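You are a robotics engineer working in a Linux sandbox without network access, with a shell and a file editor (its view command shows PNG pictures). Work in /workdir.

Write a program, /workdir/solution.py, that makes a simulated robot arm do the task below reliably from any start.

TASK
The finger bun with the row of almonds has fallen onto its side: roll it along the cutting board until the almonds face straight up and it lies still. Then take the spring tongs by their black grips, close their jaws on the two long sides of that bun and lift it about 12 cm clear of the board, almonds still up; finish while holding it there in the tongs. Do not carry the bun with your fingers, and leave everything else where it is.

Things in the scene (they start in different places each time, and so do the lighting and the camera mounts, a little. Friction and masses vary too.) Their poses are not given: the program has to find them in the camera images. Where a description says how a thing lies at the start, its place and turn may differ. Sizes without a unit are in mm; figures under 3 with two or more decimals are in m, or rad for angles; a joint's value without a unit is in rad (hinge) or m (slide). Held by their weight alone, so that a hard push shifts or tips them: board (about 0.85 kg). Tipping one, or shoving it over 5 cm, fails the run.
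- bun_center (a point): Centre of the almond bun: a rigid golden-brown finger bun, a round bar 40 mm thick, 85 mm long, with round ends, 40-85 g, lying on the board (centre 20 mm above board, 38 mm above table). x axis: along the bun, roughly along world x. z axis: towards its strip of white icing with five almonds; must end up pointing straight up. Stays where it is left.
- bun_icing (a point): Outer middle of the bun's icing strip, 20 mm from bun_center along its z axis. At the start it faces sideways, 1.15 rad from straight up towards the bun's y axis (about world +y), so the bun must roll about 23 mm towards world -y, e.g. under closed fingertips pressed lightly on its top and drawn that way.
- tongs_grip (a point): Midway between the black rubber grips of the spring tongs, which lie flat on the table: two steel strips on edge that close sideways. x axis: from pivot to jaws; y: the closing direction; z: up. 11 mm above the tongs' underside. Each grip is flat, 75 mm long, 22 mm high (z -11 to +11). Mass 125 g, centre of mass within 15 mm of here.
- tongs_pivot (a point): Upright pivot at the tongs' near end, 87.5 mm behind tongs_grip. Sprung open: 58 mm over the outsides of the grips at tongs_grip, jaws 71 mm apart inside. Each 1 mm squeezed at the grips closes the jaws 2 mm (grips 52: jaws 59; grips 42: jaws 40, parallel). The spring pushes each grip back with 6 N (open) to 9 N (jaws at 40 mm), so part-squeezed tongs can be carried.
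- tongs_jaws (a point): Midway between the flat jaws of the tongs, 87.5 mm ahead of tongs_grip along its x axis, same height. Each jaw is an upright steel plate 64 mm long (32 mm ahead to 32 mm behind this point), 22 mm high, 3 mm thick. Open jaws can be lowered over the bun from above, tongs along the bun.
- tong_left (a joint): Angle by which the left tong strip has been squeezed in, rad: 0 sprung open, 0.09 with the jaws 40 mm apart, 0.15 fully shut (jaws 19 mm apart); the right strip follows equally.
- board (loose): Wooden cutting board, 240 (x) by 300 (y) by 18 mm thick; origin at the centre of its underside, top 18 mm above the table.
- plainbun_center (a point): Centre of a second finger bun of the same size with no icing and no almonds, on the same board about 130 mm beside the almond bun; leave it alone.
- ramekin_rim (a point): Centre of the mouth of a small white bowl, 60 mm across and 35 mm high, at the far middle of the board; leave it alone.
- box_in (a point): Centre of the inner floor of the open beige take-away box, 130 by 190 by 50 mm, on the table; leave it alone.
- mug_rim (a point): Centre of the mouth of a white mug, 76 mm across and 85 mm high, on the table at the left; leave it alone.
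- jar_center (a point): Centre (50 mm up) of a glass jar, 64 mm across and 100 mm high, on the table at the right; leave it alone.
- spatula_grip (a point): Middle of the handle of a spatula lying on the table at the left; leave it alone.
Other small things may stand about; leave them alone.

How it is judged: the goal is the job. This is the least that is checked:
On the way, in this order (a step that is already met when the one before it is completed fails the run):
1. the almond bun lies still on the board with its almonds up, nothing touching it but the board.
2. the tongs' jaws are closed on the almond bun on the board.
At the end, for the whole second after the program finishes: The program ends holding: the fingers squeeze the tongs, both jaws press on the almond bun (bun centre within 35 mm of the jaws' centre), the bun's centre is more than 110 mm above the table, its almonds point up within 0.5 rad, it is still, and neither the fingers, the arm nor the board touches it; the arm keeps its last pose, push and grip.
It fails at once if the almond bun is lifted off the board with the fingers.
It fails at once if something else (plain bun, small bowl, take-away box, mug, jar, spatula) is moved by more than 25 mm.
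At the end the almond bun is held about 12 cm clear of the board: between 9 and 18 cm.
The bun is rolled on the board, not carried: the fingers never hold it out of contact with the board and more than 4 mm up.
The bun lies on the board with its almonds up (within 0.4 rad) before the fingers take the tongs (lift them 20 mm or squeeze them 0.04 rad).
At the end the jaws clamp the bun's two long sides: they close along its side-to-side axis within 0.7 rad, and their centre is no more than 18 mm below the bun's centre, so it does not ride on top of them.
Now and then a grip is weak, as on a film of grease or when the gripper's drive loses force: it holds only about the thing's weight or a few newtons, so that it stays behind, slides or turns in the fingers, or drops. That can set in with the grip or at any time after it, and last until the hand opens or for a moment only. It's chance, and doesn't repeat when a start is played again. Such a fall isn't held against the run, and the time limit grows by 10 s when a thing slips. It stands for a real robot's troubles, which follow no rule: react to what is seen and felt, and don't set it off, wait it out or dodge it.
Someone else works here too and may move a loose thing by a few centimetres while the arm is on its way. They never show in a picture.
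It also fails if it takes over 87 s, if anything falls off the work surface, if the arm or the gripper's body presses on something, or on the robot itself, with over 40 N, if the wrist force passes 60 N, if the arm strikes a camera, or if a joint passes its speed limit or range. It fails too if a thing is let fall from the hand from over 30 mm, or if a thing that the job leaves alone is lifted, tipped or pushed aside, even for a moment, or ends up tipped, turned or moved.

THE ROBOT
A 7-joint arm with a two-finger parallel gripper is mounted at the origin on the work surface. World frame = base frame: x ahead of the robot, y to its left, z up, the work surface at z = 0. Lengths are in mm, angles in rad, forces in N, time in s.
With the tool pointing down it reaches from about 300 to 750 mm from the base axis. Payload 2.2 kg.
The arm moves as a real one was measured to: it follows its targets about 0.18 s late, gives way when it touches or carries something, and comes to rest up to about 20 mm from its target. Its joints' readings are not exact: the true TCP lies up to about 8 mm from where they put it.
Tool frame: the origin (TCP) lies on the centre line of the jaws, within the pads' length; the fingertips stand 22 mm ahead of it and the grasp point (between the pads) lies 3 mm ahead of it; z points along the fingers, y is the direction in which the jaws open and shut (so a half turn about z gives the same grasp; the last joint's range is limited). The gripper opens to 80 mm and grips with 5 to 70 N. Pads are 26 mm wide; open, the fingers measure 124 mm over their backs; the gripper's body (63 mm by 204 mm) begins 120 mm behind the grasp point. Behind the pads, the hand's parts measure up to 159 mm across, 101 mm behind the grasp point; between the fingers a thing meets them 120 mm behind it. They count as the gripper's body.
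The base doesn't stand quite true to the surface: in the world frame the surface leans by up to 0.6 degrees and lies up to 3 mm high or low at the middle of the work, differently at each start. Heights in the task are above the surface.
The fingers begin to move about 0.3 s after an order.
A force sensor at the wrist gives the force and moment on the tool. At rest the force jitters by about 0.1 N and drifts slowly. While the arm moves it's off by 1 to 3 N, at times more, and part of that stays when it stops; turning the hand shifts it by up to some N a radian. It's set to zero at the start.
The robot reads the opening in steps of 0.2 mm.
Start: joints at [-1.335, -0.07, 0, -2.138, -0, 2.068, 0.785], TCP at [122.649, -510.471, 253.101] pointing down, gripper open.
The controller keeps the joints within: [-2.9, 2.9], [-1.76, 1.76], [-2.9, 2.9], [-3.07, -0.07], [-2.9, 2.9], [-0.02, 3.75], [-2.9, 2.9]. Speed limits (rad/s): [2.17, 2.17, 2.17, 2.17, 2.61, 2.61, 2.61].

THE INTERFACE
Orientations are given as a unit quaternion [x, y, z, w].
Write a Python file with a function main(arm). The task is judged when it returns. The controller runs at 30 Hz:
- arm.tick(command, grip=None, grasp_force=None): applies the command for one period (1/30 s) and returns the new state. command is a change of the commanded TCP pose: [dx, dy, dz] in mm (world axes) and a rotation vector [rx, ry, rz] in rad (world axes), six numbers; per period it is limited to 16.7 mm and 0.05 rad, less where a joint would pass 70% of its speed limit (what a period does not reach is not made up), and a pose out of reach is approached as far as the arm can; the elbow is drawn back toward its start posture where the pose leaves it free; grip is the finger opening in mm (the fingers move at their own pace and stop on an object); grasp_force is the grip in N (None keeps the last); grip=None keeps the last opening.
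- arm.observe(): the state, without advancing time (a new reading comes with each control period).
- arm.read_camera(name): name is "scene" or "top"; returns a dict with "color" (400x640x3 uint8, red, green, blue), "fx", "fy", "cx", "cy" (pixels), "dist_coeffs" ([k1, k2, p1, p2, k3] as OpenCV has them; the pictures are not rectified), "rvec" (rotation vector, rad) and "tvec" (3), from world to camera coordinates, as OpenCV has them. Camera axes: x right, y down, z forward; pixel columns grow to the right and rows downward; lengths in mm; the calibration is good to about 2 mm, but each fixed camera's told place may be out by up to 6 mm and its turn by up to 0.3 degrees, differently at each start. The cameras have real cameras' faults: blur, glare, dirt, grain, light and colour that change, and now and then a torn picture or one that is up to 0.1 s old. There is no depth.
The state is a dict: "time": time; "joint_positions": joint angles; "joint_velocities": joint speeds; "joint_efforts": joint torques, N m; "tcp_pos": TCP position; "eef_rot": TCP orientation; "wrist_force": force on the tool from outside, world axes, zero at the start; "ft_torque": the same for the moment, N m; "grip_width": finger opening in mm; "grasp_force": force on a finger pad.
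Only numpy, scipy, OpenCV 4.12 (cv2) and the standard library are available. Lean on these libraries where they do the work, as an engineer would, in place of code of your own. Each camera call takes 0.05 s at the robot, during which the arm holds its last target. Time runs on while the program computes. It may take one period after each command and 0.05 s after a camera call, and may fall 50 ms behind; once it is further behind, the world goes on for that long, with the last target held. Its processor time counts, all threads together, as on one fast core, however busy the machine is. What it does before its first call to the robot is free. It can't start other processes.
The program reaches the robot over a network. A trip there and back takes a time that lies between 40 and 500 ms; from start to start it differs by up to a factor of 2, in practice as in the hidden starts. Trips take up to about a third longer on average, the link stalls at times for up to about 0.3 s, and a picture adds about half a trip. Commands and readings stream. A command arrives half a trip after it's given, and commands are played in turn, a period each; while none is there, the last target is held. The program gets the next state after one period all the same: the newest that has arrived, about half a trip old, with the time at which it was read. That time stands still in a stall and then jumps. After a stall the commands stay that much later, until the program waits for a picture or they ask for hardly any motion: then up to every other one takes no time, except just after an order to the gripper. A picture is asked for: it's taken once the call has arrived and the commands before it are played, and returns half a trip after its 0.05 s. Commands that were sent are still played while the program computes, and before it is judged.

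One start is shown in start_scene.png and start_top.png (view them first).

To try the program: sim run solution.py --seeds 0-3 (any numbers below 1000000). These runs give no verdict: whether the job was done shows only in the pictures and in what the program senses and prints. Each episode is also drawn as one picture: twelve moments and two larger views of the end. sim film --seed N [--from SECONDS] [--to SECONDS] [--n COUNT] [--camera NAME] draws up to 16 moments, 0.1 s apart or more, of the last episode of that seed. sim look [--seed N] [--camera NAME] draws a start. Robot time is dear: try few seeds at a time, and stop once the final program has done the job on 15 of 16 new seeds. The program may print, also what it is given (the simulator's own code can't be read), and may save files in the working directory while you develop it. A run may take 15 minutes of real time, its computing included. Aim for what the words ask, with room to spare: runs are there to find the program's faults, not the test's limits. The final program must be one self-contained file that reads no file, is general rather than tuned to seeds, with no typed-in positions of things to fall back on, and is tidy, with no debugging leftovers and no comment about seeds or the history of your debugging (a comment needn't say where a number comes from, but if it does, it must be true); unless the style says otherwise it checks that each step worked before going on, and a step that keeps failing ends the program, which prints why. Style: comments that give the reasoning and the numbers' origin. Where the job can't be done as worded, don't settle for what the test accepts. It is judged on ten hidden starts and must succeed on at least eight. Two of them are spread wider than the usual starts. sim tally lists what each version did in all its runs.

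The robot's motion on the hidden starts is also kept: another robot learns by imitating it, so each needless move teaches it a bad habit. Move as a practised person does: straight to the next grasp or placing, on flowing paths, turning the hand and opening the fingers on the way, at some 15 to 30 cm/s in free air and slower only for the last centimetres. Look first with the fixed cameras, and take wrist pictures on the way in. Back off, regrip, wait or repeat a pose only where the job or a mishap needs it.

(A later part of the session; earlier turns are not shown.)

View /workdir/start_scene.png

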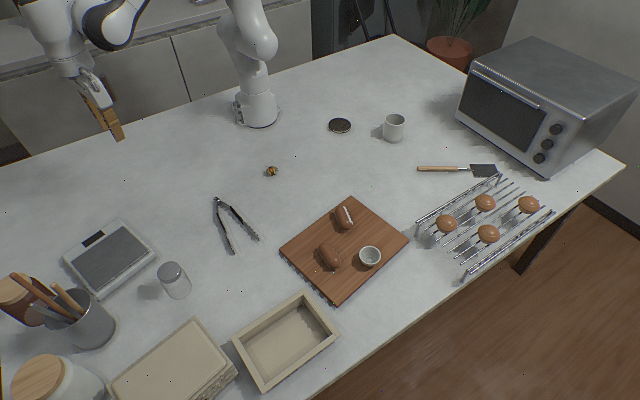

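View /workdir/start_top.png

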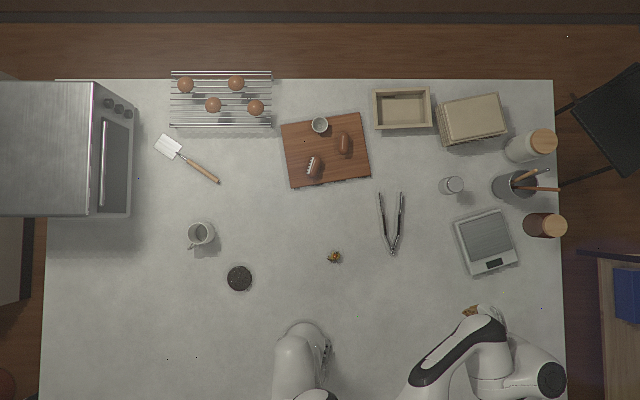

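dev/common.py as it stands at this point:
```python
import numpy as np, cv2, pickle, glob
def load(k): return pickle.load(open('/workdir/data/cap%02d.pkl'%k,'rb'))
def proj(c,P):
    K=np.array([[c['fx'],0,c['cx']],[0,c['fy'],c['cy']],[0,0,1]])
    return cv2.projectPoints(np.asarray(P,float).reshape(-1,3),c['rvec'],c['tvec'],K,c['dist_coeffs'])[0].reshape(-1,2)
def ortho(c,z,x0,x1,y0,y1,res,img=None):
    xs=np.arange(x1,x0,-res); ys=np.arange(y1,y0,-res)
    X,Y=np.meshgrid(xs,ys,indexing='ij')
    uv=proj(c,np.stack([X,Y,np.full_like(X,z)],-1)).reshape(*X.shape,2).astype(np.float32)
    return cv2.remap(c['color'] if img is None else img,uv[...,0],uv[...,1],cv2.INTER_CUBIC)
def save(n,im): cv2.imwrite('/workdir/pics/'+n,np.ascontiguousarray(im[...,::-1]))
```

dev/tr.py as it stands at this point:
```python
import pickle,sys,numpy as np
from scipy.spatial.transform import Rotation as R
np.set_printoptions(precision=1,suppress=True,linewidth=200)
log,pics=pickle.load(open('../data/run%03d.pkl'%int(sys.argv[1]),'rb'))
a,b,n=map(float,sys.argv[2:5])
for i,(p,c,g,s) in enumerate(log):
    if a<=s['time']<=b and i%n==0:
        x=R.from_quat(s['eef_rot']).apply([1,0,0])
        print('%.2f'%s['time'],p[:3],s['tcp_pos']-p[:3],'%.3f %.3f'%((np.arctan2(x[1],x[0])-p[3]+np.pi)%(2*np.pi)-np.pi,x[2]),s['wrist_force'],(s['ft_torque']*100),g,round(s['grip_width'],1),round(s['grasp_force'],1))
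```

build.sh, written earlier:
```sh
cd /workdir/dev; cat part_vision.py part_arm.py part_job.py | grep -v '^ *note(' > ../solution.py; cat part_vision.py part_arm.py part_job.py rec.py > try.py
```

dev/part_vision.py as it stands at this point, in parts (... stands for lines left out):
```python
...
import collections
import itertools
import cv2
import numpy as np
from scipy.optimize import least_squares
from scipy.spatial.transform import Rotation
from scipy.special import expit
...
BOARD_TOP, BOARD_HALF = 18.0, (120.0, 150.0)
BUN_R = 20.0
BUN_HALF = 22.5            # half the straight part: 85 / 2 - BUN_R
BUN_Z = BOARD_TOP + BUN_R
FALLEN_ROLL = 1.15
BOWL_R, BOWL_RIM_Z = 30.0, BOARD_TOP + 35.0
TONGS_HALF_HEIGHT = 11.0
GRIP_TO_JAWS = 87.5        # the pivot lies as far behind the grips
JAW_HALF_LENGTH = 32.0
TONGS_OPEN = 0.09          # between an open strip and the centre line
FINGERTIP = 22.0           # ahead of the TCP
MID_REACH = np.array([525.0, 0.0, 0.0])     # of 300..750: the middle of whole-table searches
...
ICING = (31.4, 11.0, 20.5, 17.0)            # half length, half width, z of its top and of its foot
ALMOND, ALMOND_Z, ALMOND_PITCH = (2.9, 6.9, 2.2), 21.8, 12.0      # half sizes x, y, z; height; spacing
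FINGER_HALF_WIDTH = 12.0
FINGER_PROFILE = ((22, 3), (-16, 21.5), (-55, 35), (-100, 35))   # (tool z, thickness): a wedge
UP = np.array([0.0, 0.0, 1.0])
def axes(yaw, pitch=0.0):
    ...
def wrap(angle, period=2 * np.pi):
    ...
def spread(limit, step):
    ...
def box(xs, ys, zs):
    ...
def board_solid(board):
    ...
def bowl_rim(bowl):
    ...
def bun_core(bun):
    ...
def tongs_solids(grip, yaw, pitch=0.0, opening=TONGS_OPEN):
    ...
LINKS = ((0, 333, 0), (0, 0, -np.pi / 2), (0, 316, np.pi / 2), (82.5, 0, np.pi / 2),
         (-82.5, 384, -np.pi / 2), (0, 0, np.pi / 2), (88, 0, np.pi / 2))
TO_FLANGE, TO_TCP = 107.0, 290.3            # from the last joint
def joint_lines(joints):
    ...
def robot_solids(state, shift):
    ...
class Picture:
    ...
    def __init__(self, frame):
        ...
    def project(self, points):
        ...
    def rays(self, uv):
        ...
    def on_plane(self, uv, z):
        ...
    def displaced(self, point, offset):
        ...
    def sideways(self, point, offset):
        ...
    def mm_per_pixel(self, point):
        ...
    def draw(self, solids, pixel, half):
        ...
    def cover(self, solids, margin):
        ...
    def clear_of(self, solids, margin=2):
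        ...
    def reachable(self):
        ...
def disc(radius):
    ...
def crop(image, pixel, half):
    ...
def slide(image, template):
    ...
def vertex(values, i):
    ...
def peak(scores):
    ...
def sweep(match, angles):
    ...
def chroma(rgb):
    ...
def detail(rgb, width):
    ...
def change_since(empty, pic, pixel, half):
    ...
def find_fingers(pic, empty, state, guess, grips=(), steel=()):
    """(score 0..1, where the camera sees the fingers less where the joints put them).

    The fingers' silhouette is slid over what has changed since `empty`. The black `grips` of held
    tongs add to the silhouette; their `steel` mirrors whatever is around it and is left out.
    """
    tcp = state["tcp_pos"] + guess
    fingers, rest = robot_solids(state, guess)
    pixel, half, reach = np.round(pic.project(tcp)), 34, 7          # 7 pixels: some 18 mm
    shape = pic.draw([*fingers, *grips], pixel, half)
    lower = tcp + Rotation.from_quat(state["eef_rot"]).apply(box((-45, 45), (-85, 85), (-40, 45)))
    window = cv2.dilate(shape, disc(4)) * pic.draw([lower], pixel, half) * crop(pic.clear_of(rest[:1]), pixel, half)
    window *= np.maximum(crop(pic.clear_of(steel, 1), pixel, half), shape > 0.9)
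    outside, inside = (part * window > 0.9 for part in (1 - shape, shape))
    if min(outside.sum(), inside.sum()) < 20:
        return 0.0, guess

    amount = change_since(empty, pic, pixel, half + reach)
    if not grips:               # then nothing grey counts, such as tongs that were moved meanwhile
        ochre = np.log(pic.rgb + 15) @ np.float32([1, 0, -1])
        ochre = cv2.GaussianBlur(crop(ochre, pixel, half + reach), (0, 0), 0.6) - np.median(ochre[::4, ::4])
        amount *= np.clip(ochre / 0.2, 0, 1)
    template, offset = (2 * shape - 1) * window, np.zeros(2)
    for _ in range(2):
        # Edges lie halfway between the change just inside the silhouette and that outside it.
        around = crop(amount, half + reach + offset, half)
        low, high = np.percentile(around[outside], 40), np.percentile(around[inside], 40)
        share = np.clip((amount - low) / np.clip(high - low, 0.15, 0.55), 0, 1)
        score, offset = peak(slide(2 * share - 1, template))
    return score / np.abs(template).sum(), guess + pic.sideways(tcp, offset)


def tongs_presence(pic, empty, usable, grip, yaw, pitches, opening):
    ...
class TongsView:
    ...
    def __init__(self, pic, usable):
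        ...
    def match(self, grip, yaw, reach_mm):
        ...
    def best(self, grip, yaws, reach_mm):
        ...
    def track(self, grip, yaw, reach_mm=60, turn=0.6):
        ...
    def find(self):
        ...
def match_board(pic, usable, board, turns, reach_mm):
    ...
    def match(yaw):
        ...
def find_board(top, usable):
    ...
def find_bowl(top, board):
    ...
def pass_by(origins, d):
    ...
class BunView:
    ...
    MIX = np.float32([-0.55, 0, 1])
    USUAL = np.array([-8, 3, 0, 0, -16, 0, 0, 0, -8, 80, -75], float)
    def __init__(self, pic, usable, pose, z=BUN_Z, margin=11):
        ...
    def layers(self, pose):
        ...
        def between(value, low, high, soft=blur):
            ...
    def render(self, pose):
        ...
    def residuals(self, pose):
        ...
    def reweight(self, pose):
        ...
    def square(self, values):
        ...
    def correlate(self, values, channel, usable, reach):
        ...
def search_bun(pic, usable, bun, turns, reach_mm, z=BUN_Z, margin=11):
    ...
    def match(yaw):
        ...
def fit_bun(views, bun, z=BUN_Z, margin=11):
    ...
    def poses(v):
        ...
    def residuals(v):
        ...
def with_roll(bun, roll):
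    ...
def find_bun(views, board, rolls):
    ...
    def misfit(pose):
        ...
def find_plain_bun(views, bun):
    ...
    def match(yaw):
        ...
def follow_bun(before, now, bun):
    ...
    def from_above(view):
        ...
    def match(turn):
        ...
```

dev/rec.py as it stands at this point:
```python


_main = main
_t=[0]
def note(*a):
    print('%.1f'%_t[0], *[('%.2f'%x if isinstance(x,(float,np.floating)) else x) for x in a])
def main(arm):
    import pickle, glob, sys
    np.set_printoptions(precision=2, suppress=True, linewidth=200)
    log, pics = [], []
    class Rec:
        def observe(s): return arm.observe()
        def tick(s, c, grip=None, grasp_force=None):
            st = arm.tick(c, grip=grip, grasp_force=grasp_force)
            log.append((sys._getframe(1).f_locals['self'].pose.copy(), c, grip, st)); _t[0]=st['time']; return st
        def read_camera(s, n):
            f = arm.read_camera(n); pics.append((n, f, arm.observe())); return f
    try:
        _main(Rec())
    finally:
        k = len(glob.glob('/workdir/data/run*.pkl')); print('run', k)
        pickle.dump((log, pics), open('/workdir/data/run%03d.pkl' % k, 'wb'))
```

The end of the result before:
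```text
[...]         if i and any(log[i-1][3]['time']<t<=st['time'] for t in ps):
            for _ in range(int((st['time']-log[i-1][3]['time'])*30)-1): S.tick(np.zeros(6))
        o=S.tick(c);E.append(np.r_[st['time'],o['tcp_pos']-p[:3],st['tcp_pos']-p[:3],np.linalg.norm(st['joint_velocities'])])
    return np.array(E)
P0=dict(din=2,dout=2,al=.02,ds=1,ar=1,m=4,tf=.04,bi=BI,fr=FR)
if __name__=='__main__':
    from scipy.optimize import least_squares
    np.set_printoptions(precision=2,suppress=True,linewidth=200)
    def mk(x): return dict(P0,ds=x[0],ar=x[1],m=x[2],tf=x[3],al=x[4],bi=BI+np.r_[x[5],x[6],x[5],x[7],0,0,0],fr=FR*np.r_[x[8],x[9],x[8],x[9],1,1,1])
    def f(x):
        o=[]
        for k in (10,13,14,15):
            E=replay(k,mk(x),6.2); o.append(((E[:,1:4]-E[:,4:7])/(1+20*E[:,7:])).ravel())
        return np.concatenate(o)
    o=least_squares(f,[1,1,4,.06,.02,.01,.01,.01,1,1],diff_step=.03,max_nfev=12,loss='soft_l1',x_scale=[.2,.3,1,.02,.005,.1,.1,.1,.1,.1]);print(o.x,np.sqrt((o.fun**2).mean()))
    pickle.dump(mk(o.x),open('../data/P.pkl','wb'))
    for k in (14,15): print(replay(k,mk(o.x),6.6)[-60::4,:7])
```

```bash
cd /workdir/dev; sed -i 's/0.15, 0.55), 0, 1)/0.15, 0.35), 0, 1)/' part_vision.py; sh build.sh
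cat > fault.py <<'E'

# dev-only fault injection
_main2 = main
def main(arm):
    S=dict(on=False,done=False,t=0,p0=None)
    class Bad:
        def observe(s): return arm.observe()
        def read_camera(s,n): return arm.read_camera(n)
        def tick(s,c,grip=None,grasp_force=None):
            st=arm.observe(); p=st['tcp_pos']
            if not S['on'] and not S['done']:
                if grip==55 and st['grasp_force']>3 and S['p0'] is None: S['p0']=p
                p0=S['p0']
                go={'stay':p0 is not None,
                    'drop':p0 is not None and np.linalg.norm((p-p0)[:2])>130,
                    'droplate':p0 is not None and np.linalg.norm((p-p0)[:2])>150 and p[2]<100,
                    'weak':grip==30 and st['grasp_force']>40 and p[2]>85,
                    'weakhigh':grip==30 and st['grasp_force']>40 and p[2]>130,
                    'weakclamp':grip==30,
                    'sag':grip==30 and st['grasp_force']>40,
                    'dropall':grip==30 and st['grasp_force']>40 and p[2]>75}[FAULT]
                if go: S['on']=True; S['t']=st['time']; print('FAULT',FAULT,'%.1f'%st['time'])
            if S['on']:
                if grip>70: S['on']=False; S['done']=True
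                elif FAULT in('stay','drop','droplate','dropall'): grip=59 if st['time']-S['t']<.75 or FAULT=='stay' and p[2]<70 else grip
                elif FAULT=='sag': grasp_force=11
                else: grasp_force=5
            return arm.tick(c,grip=grip,grasp_force=grasp_force)
    _main2(Bad())
E
cat > mkf.sh <<'E'
cd /workdir/dev; (cat try.py; echo "FAULT='$1'"; cat fault.py) > f_$1.py
E
for f in drop weak; do sh mkf.sh $f; done; cd ..; sim run dev/f_drop.py --seeds 20; sim run dev/f_weak.py --seeds 21
```

```text
seed 20: ran (87.84 s, 3.81 s of it while the program computed)
  peaks (forces smoothed over 0.04 s; joint_speed as a share of its limit): {'wrist_N': 9.65, 'joint_speed': 0.7}; upsets: ['tongs was moved 26 mm at 2.8 s']
  printed:
    0.0 survey 0.81 [572.31   1.15   0.29   1.23  -0.34  -0.47] [519.44 -92.64  -0.42] [3.55 1.54 0.  ]
    0.0 tongs 0.91 [ 440.86 -314.44   11.  ] -2.92
    4.8 fingers 0.72 [-1.49 -3.34 -0.7 ]
    4.8 follow 0.88 [-0.01 -0.11  0.02  0.    0.    0.  ]
    6.2 touch [-0.75 -1.97  3.52]
    7.8 rolled [-0.5  -0.96 -0.34]
    10.3 fingers 0.93 [1.49 2.15 0.09]
    10.3 check 0.90 [ 0.04 -2.66 -0.01  0.    0.    0.  ]
    10.3 fit [ 1.2  -2.02 -0.01 -0.06  0.11  0.11]
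    10.3 tongs 0.88 [-25.19  17.22   0.  ] -0.01
    10.3 plan 0.22 3.45 0.30
    13.0 gripped [-1.67 -0.83 -0.11] 55.89 5.59
    FAULT drop 15.5
    16.1 s: the tongs slipped from the fingers
    22.4 fingers 0.97 [ 2.43  1.64 -0.81]
    22.4 check 0.93 [ 0.06 -0.05  0.    0.    0.    0.  ]
    22.4 survey 0.83 [576.42 -13.45   0.3   -0.45  -1.21   1.88] [463.62 -11.2   -1.5 ] [2.77 2.24 0.  ]
    26.0 fingers 0.52 [-24.5   -0.6   16.31]
    26.0 follow 0.90 [ 0.05 -0.28  0.01  0.    0.    0.  ]
    28.1 touch [ 0.58 -1.09 -3.41]
    29.1 rolled [ 1.27 -0.39 -9.14]
    31.9 fingers 0.93 [ 3.48  1.71 -1.49]
    31.9 check 0.58 [ -4.84 -16.05   0.2    0.     0.     0.  ]
    31.9 survey 0.92 [568.38 -19.45   0.94   0.17   0.72   0.92] [ 446.53 -122.69    1.27] [2.89 1.96 0.  ]
    31.9 tongs 0.89 [3.96 4.66 0.  ] 0.01
    31.9 plan 0.22 -2.20 0.30
    35.5 gripped [-0.92 -1.79  2.17] 55.26 5.63
    39.3 fingers 0.40 [-27.18   5.94  21.48]
    39.3 dip -1.40 0.59 0.31
    39.7 s: the tongs have turned in the fingers
    51.0 fingers 0.96 [ 2.57  1.79 -0.83]
    51.0 check 0.95 [-0.03 -0.12  0.    0.    0.    0.  ]
    51.0 survey 0.92 [568.36 -19.36   0.94   0.18   0.58   0.8 ] [ 436.36 -138.8     0.91] [2.82 2.1  0.  ]
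    51.0 tongs 0.90 [39.79 -4.54  0.  ] 0.10
    51.0 plan 0.32 -2.20 0.30
    54.2 gripped [-6.18 -8.52  3.48] 55.58 5.86
    58.1 fingers 0.42 [-28.03   6.78  22.49]
    58.1 dip -1.40 0.60 0.29
    58.3 s: the tongs have turned in the fingers
    69.7 fingers 0.95 [ 2.38  1.72 -0.74]
    69.7 check 0.95 [ 0.02 -0.17  0.01  0.    0.    0.  ]
    69.7 survey 0.92 [568.24 -19.23   0.94   0.16   0.63   0.86] [ 444.81 -125.3     1.34] [2.9  2.07 0.  ]
    69.7 tongs 0.90 [43.37 -6.53  0.  ] 0.06
    69.7 plan 0.28 -2.20 0.30
    72.9 gripped [-9.06 -9.08  3.51] 55.73 6.00
    76.8 fingers 0.44 [-17.43  18.11  21.09]
    76.8 dip -1.30 0.62 0.28
    77.2 s: the tongs have turned in the fingers
    Gave up: the tongs have turned in the fingers, 3 times.
    run 22
seed 20 drawn, picture: /workdir/pics/film_52_20.png
1 run
seed 21: ran (41.54 s, 1.71 s of it while the program computed)
  peaks (forces smoothed over 0.04 s; joint_speed as a share of its limit): {'wrist_N': 6.05, 'joint_speed': 0.39}
  printed:
    0.0 survey 0.81 [573.46 277.95  -0.51   1.15   0.64   0.06] [594.36 121.01  -0.26] [-10.58   0.63   0.  ]
    0.0 tongs 0.87 [ 477.87 -387.38   11.  ] 0.57
    5.3 fingers 0.71 [-5.05 -4.31  1.26]
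    5.3 follow 0.94 [ 0.35  0.03 -0.    0.    0.    0.  ]
    6.5 touch [ 0.32 -2.29  2.72]
    8.6 rolled [ 3.05 -0.01  0.66]
    12.2 fingers 0.96 [-1.19  4.17  3.03]
    12.2 check 0.95 [ 4.01  0.12 -0.    0.    0.    0.  ]
    12.2 fit [ 4.96 -3.71 -0.01  0.03 -0.09  0.05]
    12.2 tongs 0.89 [-0.96 -5.96 -0.  ] -0.00
    12.2 plan 0.57 -0.52 0.00
    14.7 gripped [ 0.29 -0.91  2.63] 55.73 6.56
    18.8 fingers 0.91 [-4.49 -0.99  2.61]
    18.8 dip 0.00 0.48 0.48
    18.8 bun 0.82 [ 1.06 -2.24  0.02  0.    0.    0.  ]
    21.2 clamped [ 0.48 -2.16 -1.33] 39.41 45.00
    FAULT weak 22.0
    22.2 s: the bun slipped from the jaws
    28.7 fingers 0.95 [-0.41  5.    2.92]
    28.7 check 0.66 [ 17.39 -12.94   0.05   0.     0.     0.  ]
    28.7 survey 0.89 [597.33 236.44  -0.49  -0.09   0.55   0.1 ] [595.05 120.84  -0.25] [-10.72   0.49   0.  ]
    28.7 tongs 0.90 [0.81 6.07 0.  ] -0.01
    28.7 plan 0.56 -0.49 0.00
    31.9 gripped [ 1.12 -1.36  2.62] 55.89 6.31
    36.0 fingers 0.89 [-4.8  -0.69  2.99]
    36.0 dip -0.10 0.57 0.57
    36.0 bun 0.82 [ 2.15 -5.21 -0.    0.    0.    0.  ]
    38.4 clamped [ 0.52 -2.3  -1.57] 39.41 45.03
    39.9 fingers 0.87 [-4.38 -0.87  2.6 ]
    39.9 dip -0.10 0.66 0.64
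    39.9 lifted [0.82 0.82 0.77] roll was -0.09
    Done: the bun is held in the tongs, almonds up.
    run 23
seed 21 drawn, picture: /workdir/pics/film_53_21.png
1 run
```

View /workdir/pics/film_52_20.png

View /workdir/pics/film_53_21.png

```bash
cd /workdir/dev; cat show.py; python3 - <<'E'
import pickle
log,p=pickle.load(open('../data/run022.pkl','rb'))
for i,(n,f,s) in enumerate(p): print(i,n,round(s['time'],1),s['tcp_pos'].round())
E
```

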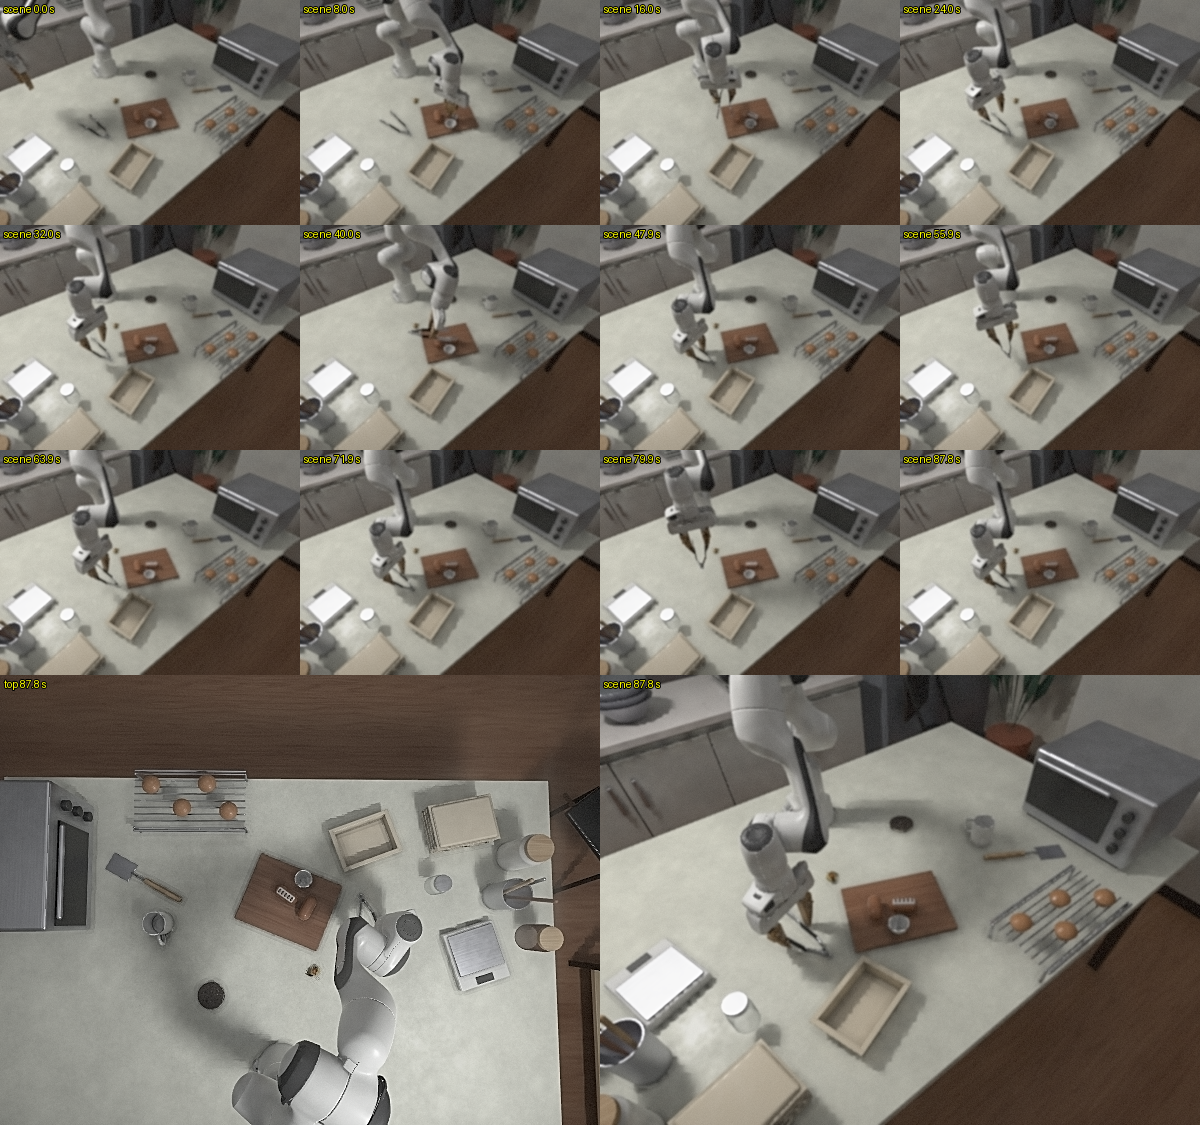

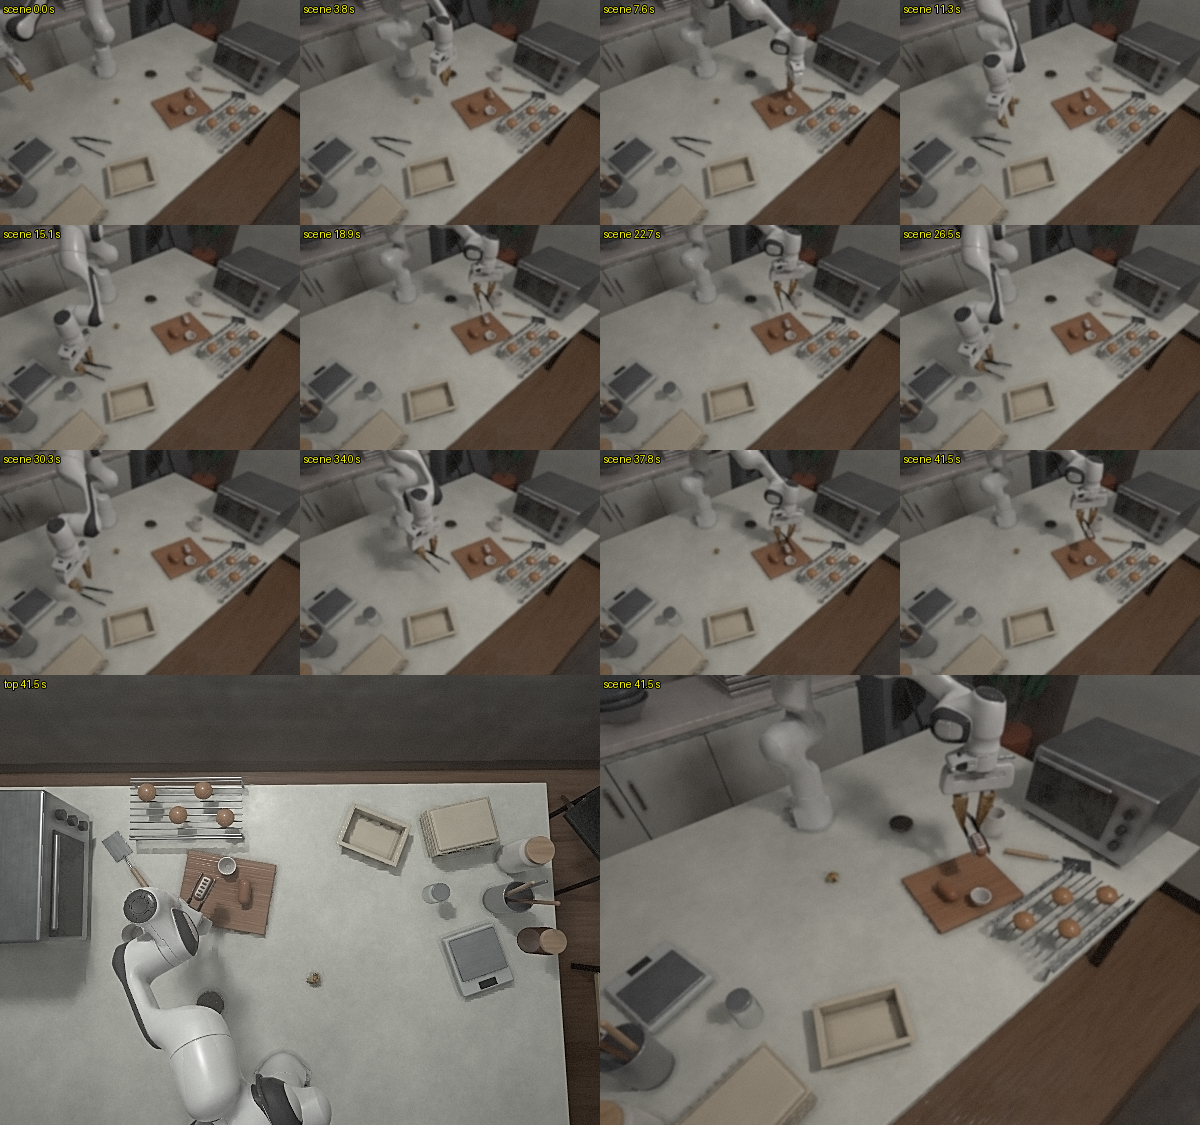

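```text
from common import *
import sys
rows=[]
for a in sys.argv[1:]:
    k,idx=a.split(':')
    log,pics=pickle.load(open('../data/run%03d.pkl'%int(k),'rb'))
    ims=[]; sc=[p for p in pics[2:] if p[0]=='scene']
    for i in idx.split(','):
        n,c,s=sc[int(i)]
        p=proj(c,s['tcp_pos']+[20,0,-30 if s['tcp_pos'][2]>70 else 0])[0]
        ims.append(cv2.resize(cv2.getRectSubPix(c['color'],(110,110),tuple(np.round(p)+.5)),(440,440),interpolation=cv2.INTER_CUBIC))
        cv2.putText(ims[-1],'%s %.1f'%(k,s['time']),(5,20),0,.7,(255,255,0),2)
    rows+=ims
while len(rows)%4: rows.append(rows[0]*0)
save('a.png',np.vstack([np.hstack(rows[i:i+4]) for i in range(0,len(rows),4)]))
0 top 0.2 [ 122. -509.  252.]
1 scene 0.4 [ 122. -509.  252.]
2 scene 5.2 [569.  10. 113.]
3 top 10.2 [ 440. -315.  116.]
4 scene 10.5 [ 443. -313.  116.]
5 top 22.6 [ 421. -294.  119.]
6 scene 22.9 [ 421. -294.  119.]
7 scene 26.4 [577. -23. 114.]
8 top 31.8 [ 453. -303.  115.]
9 scene 32.1 [ 454. -302.  115.]
10 scene 39.7 [ 534. -127.  158.]
11 top 50.2 [ 445. -307.  115.]
12 scene 51.3 [ 445. -306.  116.]
13 scene 58.3 [ 533. -128.  159.]
14 top 68.9 [ 445. -308.  115.]
15 scene 70.0 [ 445. -308.  115.]
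16 scene 77.2 [ 532. -130.  159.]
```

```bash
cd /workdir/dev; python3 - <<'E'
from common import *
log,p=pickle.load(open('../data/run022.pkl','rb'))
ims=[]
for i in (0,1,2,3,4,5,6,7,8,9,10,13):
    n,c,s=p[i]; q=proj(c,[560,-30,60])[0]; w=130 if n=='scene' else 130
    im=cv2.resize(cv2.getRectSubPix(c['color'],(w,w),tuple(np.round(q)+.5)),(455,455),interpolation=cv2.INTER_CUBIC)
    im=np.uint8(np.clip(im*(230/np.percentile(im,99)),0,255)); cv2.putText(im,'%d %s %.1f'%(i,n,s['time']),(5,20),0,.7,(255,255,0),2); ims.append(im)
save('a.png',np.vstack([np.hstack(ims[i:i+4]) for i in range(0,len(ims),4)]))
E
python3 tr.py 22 15 23 5
```

View /workdir/pics/a.png

```text
15.00 [ 445.7 -186.4  149.8] [ -9.8 -34.3  -4.7] -0.444 0.096 [ 0.4 -5.5 -1.6] [-40.3   9.8  -9.2] 55.0 55.1 5.6
15.18 [ 449.8 -170.5  151.5] [-11.9 -32.1  -3.5] -0.424 0.117 [-1.1 -6.2 -1.4] [-48.   4.  -9.] 55.0 55.1 5.6
15.33 [ 453.8 -154.6  153.1] [-12.4 -34.   -1. ] -0.445 0.133 [ 0.9 -5.3 -0.4] [-52.8  -3.2  -7.9] 55.0 55.1 5.6
15.52 [ 457.8 -138.7  154.8] [-10.7 -31.6  -0.5] -0.425 0.159 [ 1.3 -4.6 -1.4] [-56.9 -14.1 -11.2] 55.0 55.1 5.6
15.68 [ 461.8 -122.7  156.5] [ -9.7 -30.5  -1.6] -0.437 0.183 [ 3.5 -6.5 -2.9] [-56.1 -28.3 -11.4] 55.0 55.1 5.6
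15.85 [ 465.8 -106.8  158.2] [ -9.8 -30.1  -2.2] -0.426 0.201 [ 2.5 -4.  -1.8] [-53.5 -39.4 -10.9] 55.0 55.1 5.6
16.02 [469.9 -90.9 159.8] [-10.  -30.3  -2.4] -0.425 0.219 [ 2.5 -3.5 -3.1] [-48.6 -50.4  -9.3] 55.0 58.1 5.1
16.18 [472.3 -81.4 160.8] [ -8.4 -24.1  -1.9] -0.341 0.237 [ 3.2 -2.5 -3.4] [-38.4 -61.   -8.1] 55.0 59.0 5.0
16.34 [471.8 -83.4 160.6] [-4.  -7.1 -0.3] -0.115 0.254 [ 2.6 -3.9 -0.9] [-27.8 -67.6  -5.7] 55.0 59.2 5.0
16.52 [469.3 -93.2 159.5] [ 2.4 15.5  1.2] 0.131 0.264 [ 3.6 -1.8 -1.4] [ -5.6 -75.7 -10.4] 55.0 59.2 5.0
16.68 [ 465.6 -108.3  157.9] [ 6.  27.5  2.6] 0.325 0.265 [ 3.3 -1.1 -2.5] [-12.3 -73.5  -7.9] 55.0 59.2 5.0
16.85 [ 461.7 -123.9  156.3] [ 8.7 29.7  3.1] 0.407 0.257 [ 3.6 -3.4 -2.1] [-24.5 -73.8  -7. ] 55.0 55.4 5.6
17.02 [ 457.9 -139.4  154.6] [10.  27.2  2. ] 0.422 0.238 [ 3.8 -3.7 -1.3] [-41.8 -65.1  -9.7] 55.0 55.1 5.6
17.18 [ 454.  -154.9  152.9] [ 9.6 25.1  1.7] 0.424 0.218 [ 2.4 -4.6 -1.9] [-52.4 -50.5  -9.9] 55.0 55.1 5.6
17.34 [ 450.2 -170.4  151.2] [ 9.6 26.   2.1] 0.435 0.199 [ 2.9 -5.1 -0.8] [-57.3 -37.7 -10.9] 55.0 55.1 5.6
17.52 [ 446.3 -185.9  149.6] [ 9.2 25.8  2.4] 0.425 0.176 [ 2.2 -5.9 -2. ] [-57.2 -24.5 -10.4] 55.0 55.1 5.6
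17.68 [ 442.5 -201.4  147.9] [ 9.  26.1  2.5] 0.425 0.155 [ 2.6 -4.3 -1.1] [-56.1 -17.2 -12.8] 55.0 55.1 5.6
17.85 [ 438.6 -216.9  146.2] [ 8.5 26.1  2.6] 0.424 0.133 [ 1.3 -5.9 -2.7] [-55.9  -2.3  -9.8] 55.0 55.1 5.6
18.02 [ 434.8 -232.4  144.6] [ 8.5 27.1  2.8] 0.423 0.115 [-0.4 -5.7 -1.8] [-49.2   6.   -9.2] 55.0 55.1 5.6
18.18 [ 430.9 -248.   142.9] [ 9.2 29.2  3.2] 0.419 0.104 [-0.7 -5.3 -1.2] [-42.   10.   -8.3] 55.0 55.1 5.6
18.34 [ 427.1 -263.5  141.2] [ 8.9 30.   3.6] 0.429 0.084 [-0.4 -4.9 -2. ] [-37.6  18.7  -9.5] 55.0 55.1 5.6
18.52 [ 423.3 -278.9  139.6] [ 7.  29.5  4.8] 0.419 0.060 [-1.5 -4.7 -0.4] [-30.8  18.5  -7.2] 55.0 55.1 5.6
18.68 [ 420.3 -290.8  138.3] [ 4.5 28.4  6. ] 0.381 0.042 [-1.9 -4.3 -1.7] [-20.5  18.1  -6.3] 55.0 55.1 5.6
18.85 [ 419.4 -294.3  137.9] [ 0.9 17.4  4.3] 0.216 0.024 [-2.8 -3.7 -0.8] [-14.1  19.9  -5.6] 55.0 55.1 5.6
19.02 [ 419.4 -294.4  137.8] [0.7 4.3 2.2] 0.070 0.014 [-1.6 -4.  -1.3] [-18.5  12.5  -6.5] 55.0 55.1 5.6
19.16 [ 419.4 -294.4  131.6] [ 0.6 -0.4  6.6] 0.019 0.009 [-1.4 -3.4 -1.2] [-13.6  13.7  -5.3] 55.0 55.1 5.6
19.35 [ 419.4 -294.4  111.1] [ 0.7 -0.7 26.8] 0.005 0.007 [-1.8 -2.8 -1. ] [-11.5  12.6  -4.1] 55.0 55.1 5.6
19.52 [ 419.4 -294.4   84.7] [ 0.2 -0.5 50.1] 0.004 0.005 [-2.  -2.4  0.2] [-10.2  13.   -3.9] 55.0 55.1 5.6
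19.68 [ 419.4 -294.4   62.2] [ 0.1 -1.  56. ] 0.003 0.007 [-1.6 -3.6 -0.8] [-11.3  10.4  -4.7] 55.0 55.1 5.6
19.84 [ 419.4 -294.4   48.6] [-0.5 -0.6 41.2] 0.004 0.003 [-1.5 -2.9 -0.4] [-9.3 12.  -2.9] 55.0 55.1 5.6
20.01 [ 419.4 -294.4   38.6] [-1.  -0.3 25. ] 0.006 -0.002 [-1.4 -2.8 -2.1] [-8.8 10.3 -3.9] 55.0 55.1 5.6
20.18 [ 419.4 -294.4   31.1] [-1.7 -0.8 15.9] 0.004 -0.004 [-1.5 -3.1 -2.3] [-7.7 10.4 -2.8] 55.0 55.1 5.6
20.35 [ 419.4 -294.4   29. ] [-1.9 -1.4  9.6] 0.002 -0.004 [-1.7 -3.4 -0.7] [-9.7 11.1 -3.3] 55.0 55.1 5.6
20.52 [ 419.4 -294.4   28.9] [-1.9 -1.4  3.5] 0.002 -0.003 [-1.9 -3.1 -1.1] [-9.8 11.8 -4.4] 55.0 55.1 5.6
20.68 [ 419.4 -294.4   28.9] [-2.  -1.   0.5] 0.002 -0.004 [-2.1 -3.5 -1.5] [-10.3   7.   -3.8] 80.0 55.1 5.6
20.85 [ 419.4 -294.4   28.9] [-1.7 -1.   0.7] 0.002 -0.003 [-2.3 -3.1 -1. ] [-7.9 11.2 -2.2] 80.0 55.1 5.6
21.00 [ 419.4 -294.4   28.9] [-1.4 -1.2  0.9] 0.002 -0.003 [-2.2 -3.2 -0.9] [-7.8  9.3 -4.8] 80.0 55.1 5.6
21.18 [ 419.4 -294.4   28.9] [-1.2 -1.   0.8] 0.002 -0.002 [-1.9 -3.1 -0.9] [-8.7 10.5 -5.5] 80.0 60.0 2.2
21.33 [ 419.4 -294.4   28.9] [-0.8 -1.1  1.1] 0.002 -0.002 [-2.1 -2.9  0.1] [-6.8 10.4 -3.9] 80.0 74.1 0.0
21.51 [ 419.4 -294.4   31.2] [-0.6 -1.3 -1. ] 0.002 -0.001 [-2.4 -2.7  0. ] [-7.7 12.3 -7.2] 80.0 79.9 0.0
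21.68 [ 419.4 -294.4   46. ] [ -0.6  -1.2 -15.9] 0.002 -0.001 [-2.3 -3.  -0.3] [-6.3 10.7 -3.8] 80.0 80.1 0.0
21.85 [ 419.4 -294.4   71.6] [ -0.3  -1.2 -40.9] 0.002 -0.000 [-1.9 -2.8 -0.4] [-10.3   9.4  -6.2] 80.0 80.1 0.0
22.01 [ 419.4 -294.4   97.2] [ -0.7  -0.6 -57. ] 0.002 -0.002 [-2.  -3.8 -0.5] [-9.4 11.3 -2.6] 80.0 80.1 0.0
22.18 [ 419.4 -294.4  112.5] [ -0.5   0.3 -47.1] 0.002 -0.001 [-2.3 -2.3  0.6] [-8.4  9.8 -3.9] 80.0 80.1 0.0
22.35 [ 419.4 -294.4  115. ] [ -0.2   1.1 -18.6] 0.002 0.004 [-1.7 -3.5  0.7] [-8.6 11.3 -4.5] 80.0 80.1 0.0
```

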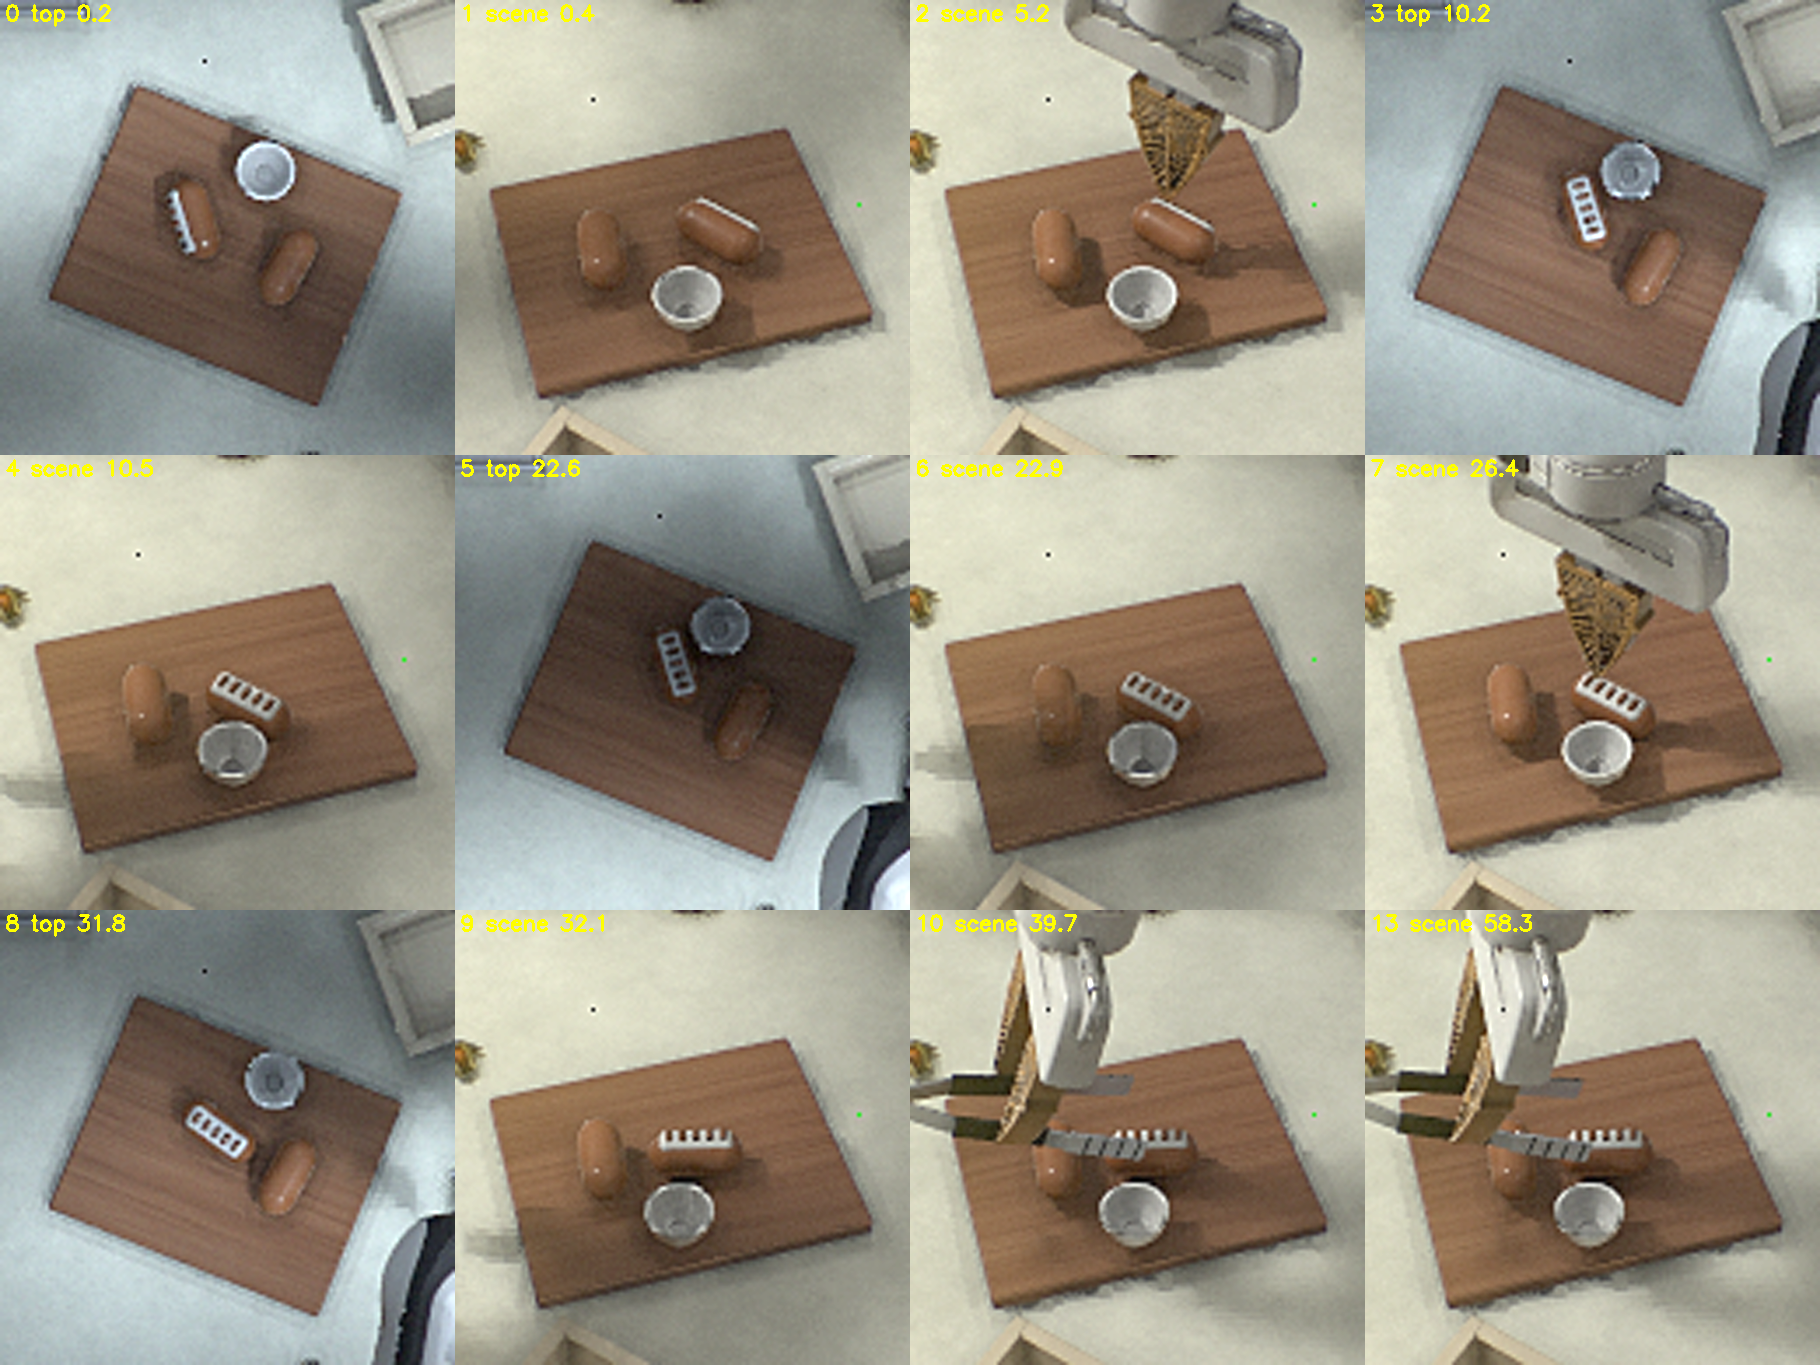

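```bash
cd /workdir/dev; cat > t16.py <<'E'
from common import *
import sys
src=open('try.py').read().split('_main = main')[0]; exec(src)
def note(*a): pass
np.set_printoptions(precision=2,suppress=True,linewidth=220)
class A:
    def __init__(s,p): s.p=p; s.i=0
    def observe(s): return s.p[max(s.i-1,0)][2]
    def read_camera(s,n): s.i+=1; assert s.p[s.i-1][0]==n; return s.p[s.i-1][1]
if __name__=='__main__':
  for k in (2,3,4,5,10,11,12,13,14,15,16,18,19,20,21,0,1,22,23):
    log,p=pickle.load(open('../data/run%03d.pkl'%k,'rb')); J=Job(A(p)); J.survey(); b=J.rolled_bun()
    balls = np.vstack([np.c_[bowl_rim(J.bowl), np.zeros(16)], np.c_[bun_core(J.plain), np.full(5, BUN_R)]])
    print(k,'bowl in bun frame',(np.r_[J.bowl-b[:2],0]@axes(b[2]))[:2],'plain',(np.r_[J.plain[:2]-b[:2],0]@axes(b[2]))[:2],'board',(np.r_[b[:2]-J.board[:2],0]@axes(J.board[2]))[:2],'yaw %.2f tongs %.2f'%(b[2],J.tongs_yaw),np.array([clearance(np.r_[b[:2],J.jaws_height(pi)],b[2],pi,balls) for pi in (0,.15,.3,.45)]))
E
python3 t16.py; sed -i 's/if i ==0:/if i in (0,3) and k==22 or i==0:/' t14.py; python3 t14.py 22 23 17 11 6
```

View /workdir/pics/a.png

```text
2 bowl in bun frame [139.33 128.29] plain [ 43.01 180.86] board [ -68.72 -114.53] yaw 0.28 tongs 1.34 [111.22 108.39 104.5   99.65]
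3 bowl in bun frame [95.87 -2.17] plain [66.99 91.12] board [  4.55 -49.92] yaw 0.87 tongs 3.10 [33.47 30.49 27.27 23.78]
4 bowl in bun frame [ 59.22 186.17] plain [-25.64 153.76] board [ -63.95 -111.69] yaw -1.06 tongs 2.85 [76.63 76.79 78.11 81.12]
5 bowl in bun frame [ 48.5 -69. ] plain [ -75.06 -101.78] board [19.84 58.12] yaw 0.71 tongs 1.06 [5.78 5.27 5.42 5.54]
10 bowl in bun frame [139.33 128.29] plain [ 43.01 180.86] board [ -68.72 -114.53] yaw 0.28 tongs 1.34 [111.22 108.39 104.5   99.65]
11 bowl in bun frame [95.3  83.47] plain [ 32.97 182.76] board [  29.55 -112.28] yaw 0.24 tongs 2.40 [48.34 46.06 43.65 40.79]
12 bowl in bun frame [131.08  96.06] plain [ 22.43 137.53] board [-64.26 -64.61] yaw -0.59 tongs 2.21 [77.19 77.19 77.11 73.42]
13 bowl in bun frame [104.19 -55.82] plain [   5.1  -113.65] board [-25.64  40.28] yaw 0.62 tongs -1.79 [44.13 41.17 37.81 34.06]
14 bowl in bun frame [118.    -4.76] plain [ 32.32 -90.85] board [-33.14  26.62] yaw 0.17 tongs -1.37 [33.86 33.89 33.85 33.82]
15 bowl in bun frame [86.27 79.5 ] plain [ -0.83 132.05] board [  0.69 -73.04] yaw -0.07 tongs -2.76 [39.41 36.87 34.18 31.4 ]
16 bowl in bun frame [139.33 128.29] plain [ 43.01 180.86] board [ -68.72 -114.53] yaw 0.28 tongs 1.34 [111.22 108.39 104.5   99.65]
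18 bowl in bun frame [86.27 79.5 ] plain [ -0.83 132.05] board [  0.69 -73.04] yaw -0.07 tongs -2.76 [39.41 36.87 34.18 31.4 ]
19 bowl in bun frame [ 59.89 120.85] plain [-54.28 146.82] board [-10.86 -87.15] yaw -0.67 tongs -0.49 [59.02 58.02 57.03 56.15]
20 bowl in bun frame [113.32 -69.86] plain [  12.86 -114.99] board [-36.04  42.62] yaw 0.44 tongs 0.74 [50.88 50.87 50.72 46.53]
21 bowl in bun frame [  84.29 -103.14] plain [ -12.43 -140.31] board [-8.59 78.62] yaw -0.07 tongs 0.02 [54.89 52.84 50.64 48.37]
0 bowl in bun frame [ 88.28 -28.01] plain [-15.81 -91.51] board [ 0.54 32.77] yaw 0.14 tongs 1.30 [26.06 23.16 20.19 17.11]
1 bowl in bun frame [143.34  71.69] plain [ 39.03 124.85] board [-57.94 -59.64] yaw 0.30 tongs 1.96 [68.07 68.06 68.05 68.03]
22 bowl in bun frame [ 23.55 -57.21] plain [-77.8  -51.91] board [28.39 20.58] yaw 0.29 tongs -2.92 [-25.64 -15.22  -8.53  -8.46]
23 bowl in bun frame [142.53 -10.99] plain [  94.92 -103.73] board [-46.27  63.67] yaw -0.51 tongs 0.57 [62.84 62.45 61.84 61.02]
22 | 0.72 [-3.5  1.1] | 0.93 [2.8 0.3] | 0.97 [2.9 0.9] | 0.52 [-14.2 -23.1] | 0.94 [2.7 1.2] | 0.67 [-2.3  0.9] | 0.97 [2.9 0.3] | 0.63 [-2.5  0.3] | 0.97 [2.8 0.3] | 0.60 [-2.2  0.2]
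23 | 0.71 [-6.5 -1.7] | 0.96 [ 2.6 -4.6] | 0.91 [-3.9 -3.1] | 0.95 [ 3.1 -5.1] | 0.91 [-4. -3.] | 0.87 [-3.7 -2.9]
17 | 0.85 [-10.   -5.1] | 0.93 [-2.7 -3. ] | 0.81 [-8.3 -2.4] | 0.79 [-7.9 -2. ]
11 | 0.80 [-2.7 -5.2] | 0.98 [ 4.5 -4.9] | 0.88 [ 3.5 -4.6] | 0.70 [ 0.6 -8.5] | 0.63 [ 0.2 -6.7] | 0.92 [ 2.1 -3.2]
6 | 0.70 [-4.4 -8.3] | 0.91 [ 2.3 -8.3] | 0.88 [-1.5 -7.9] | 0.94 [-4.4 -7. ]
```

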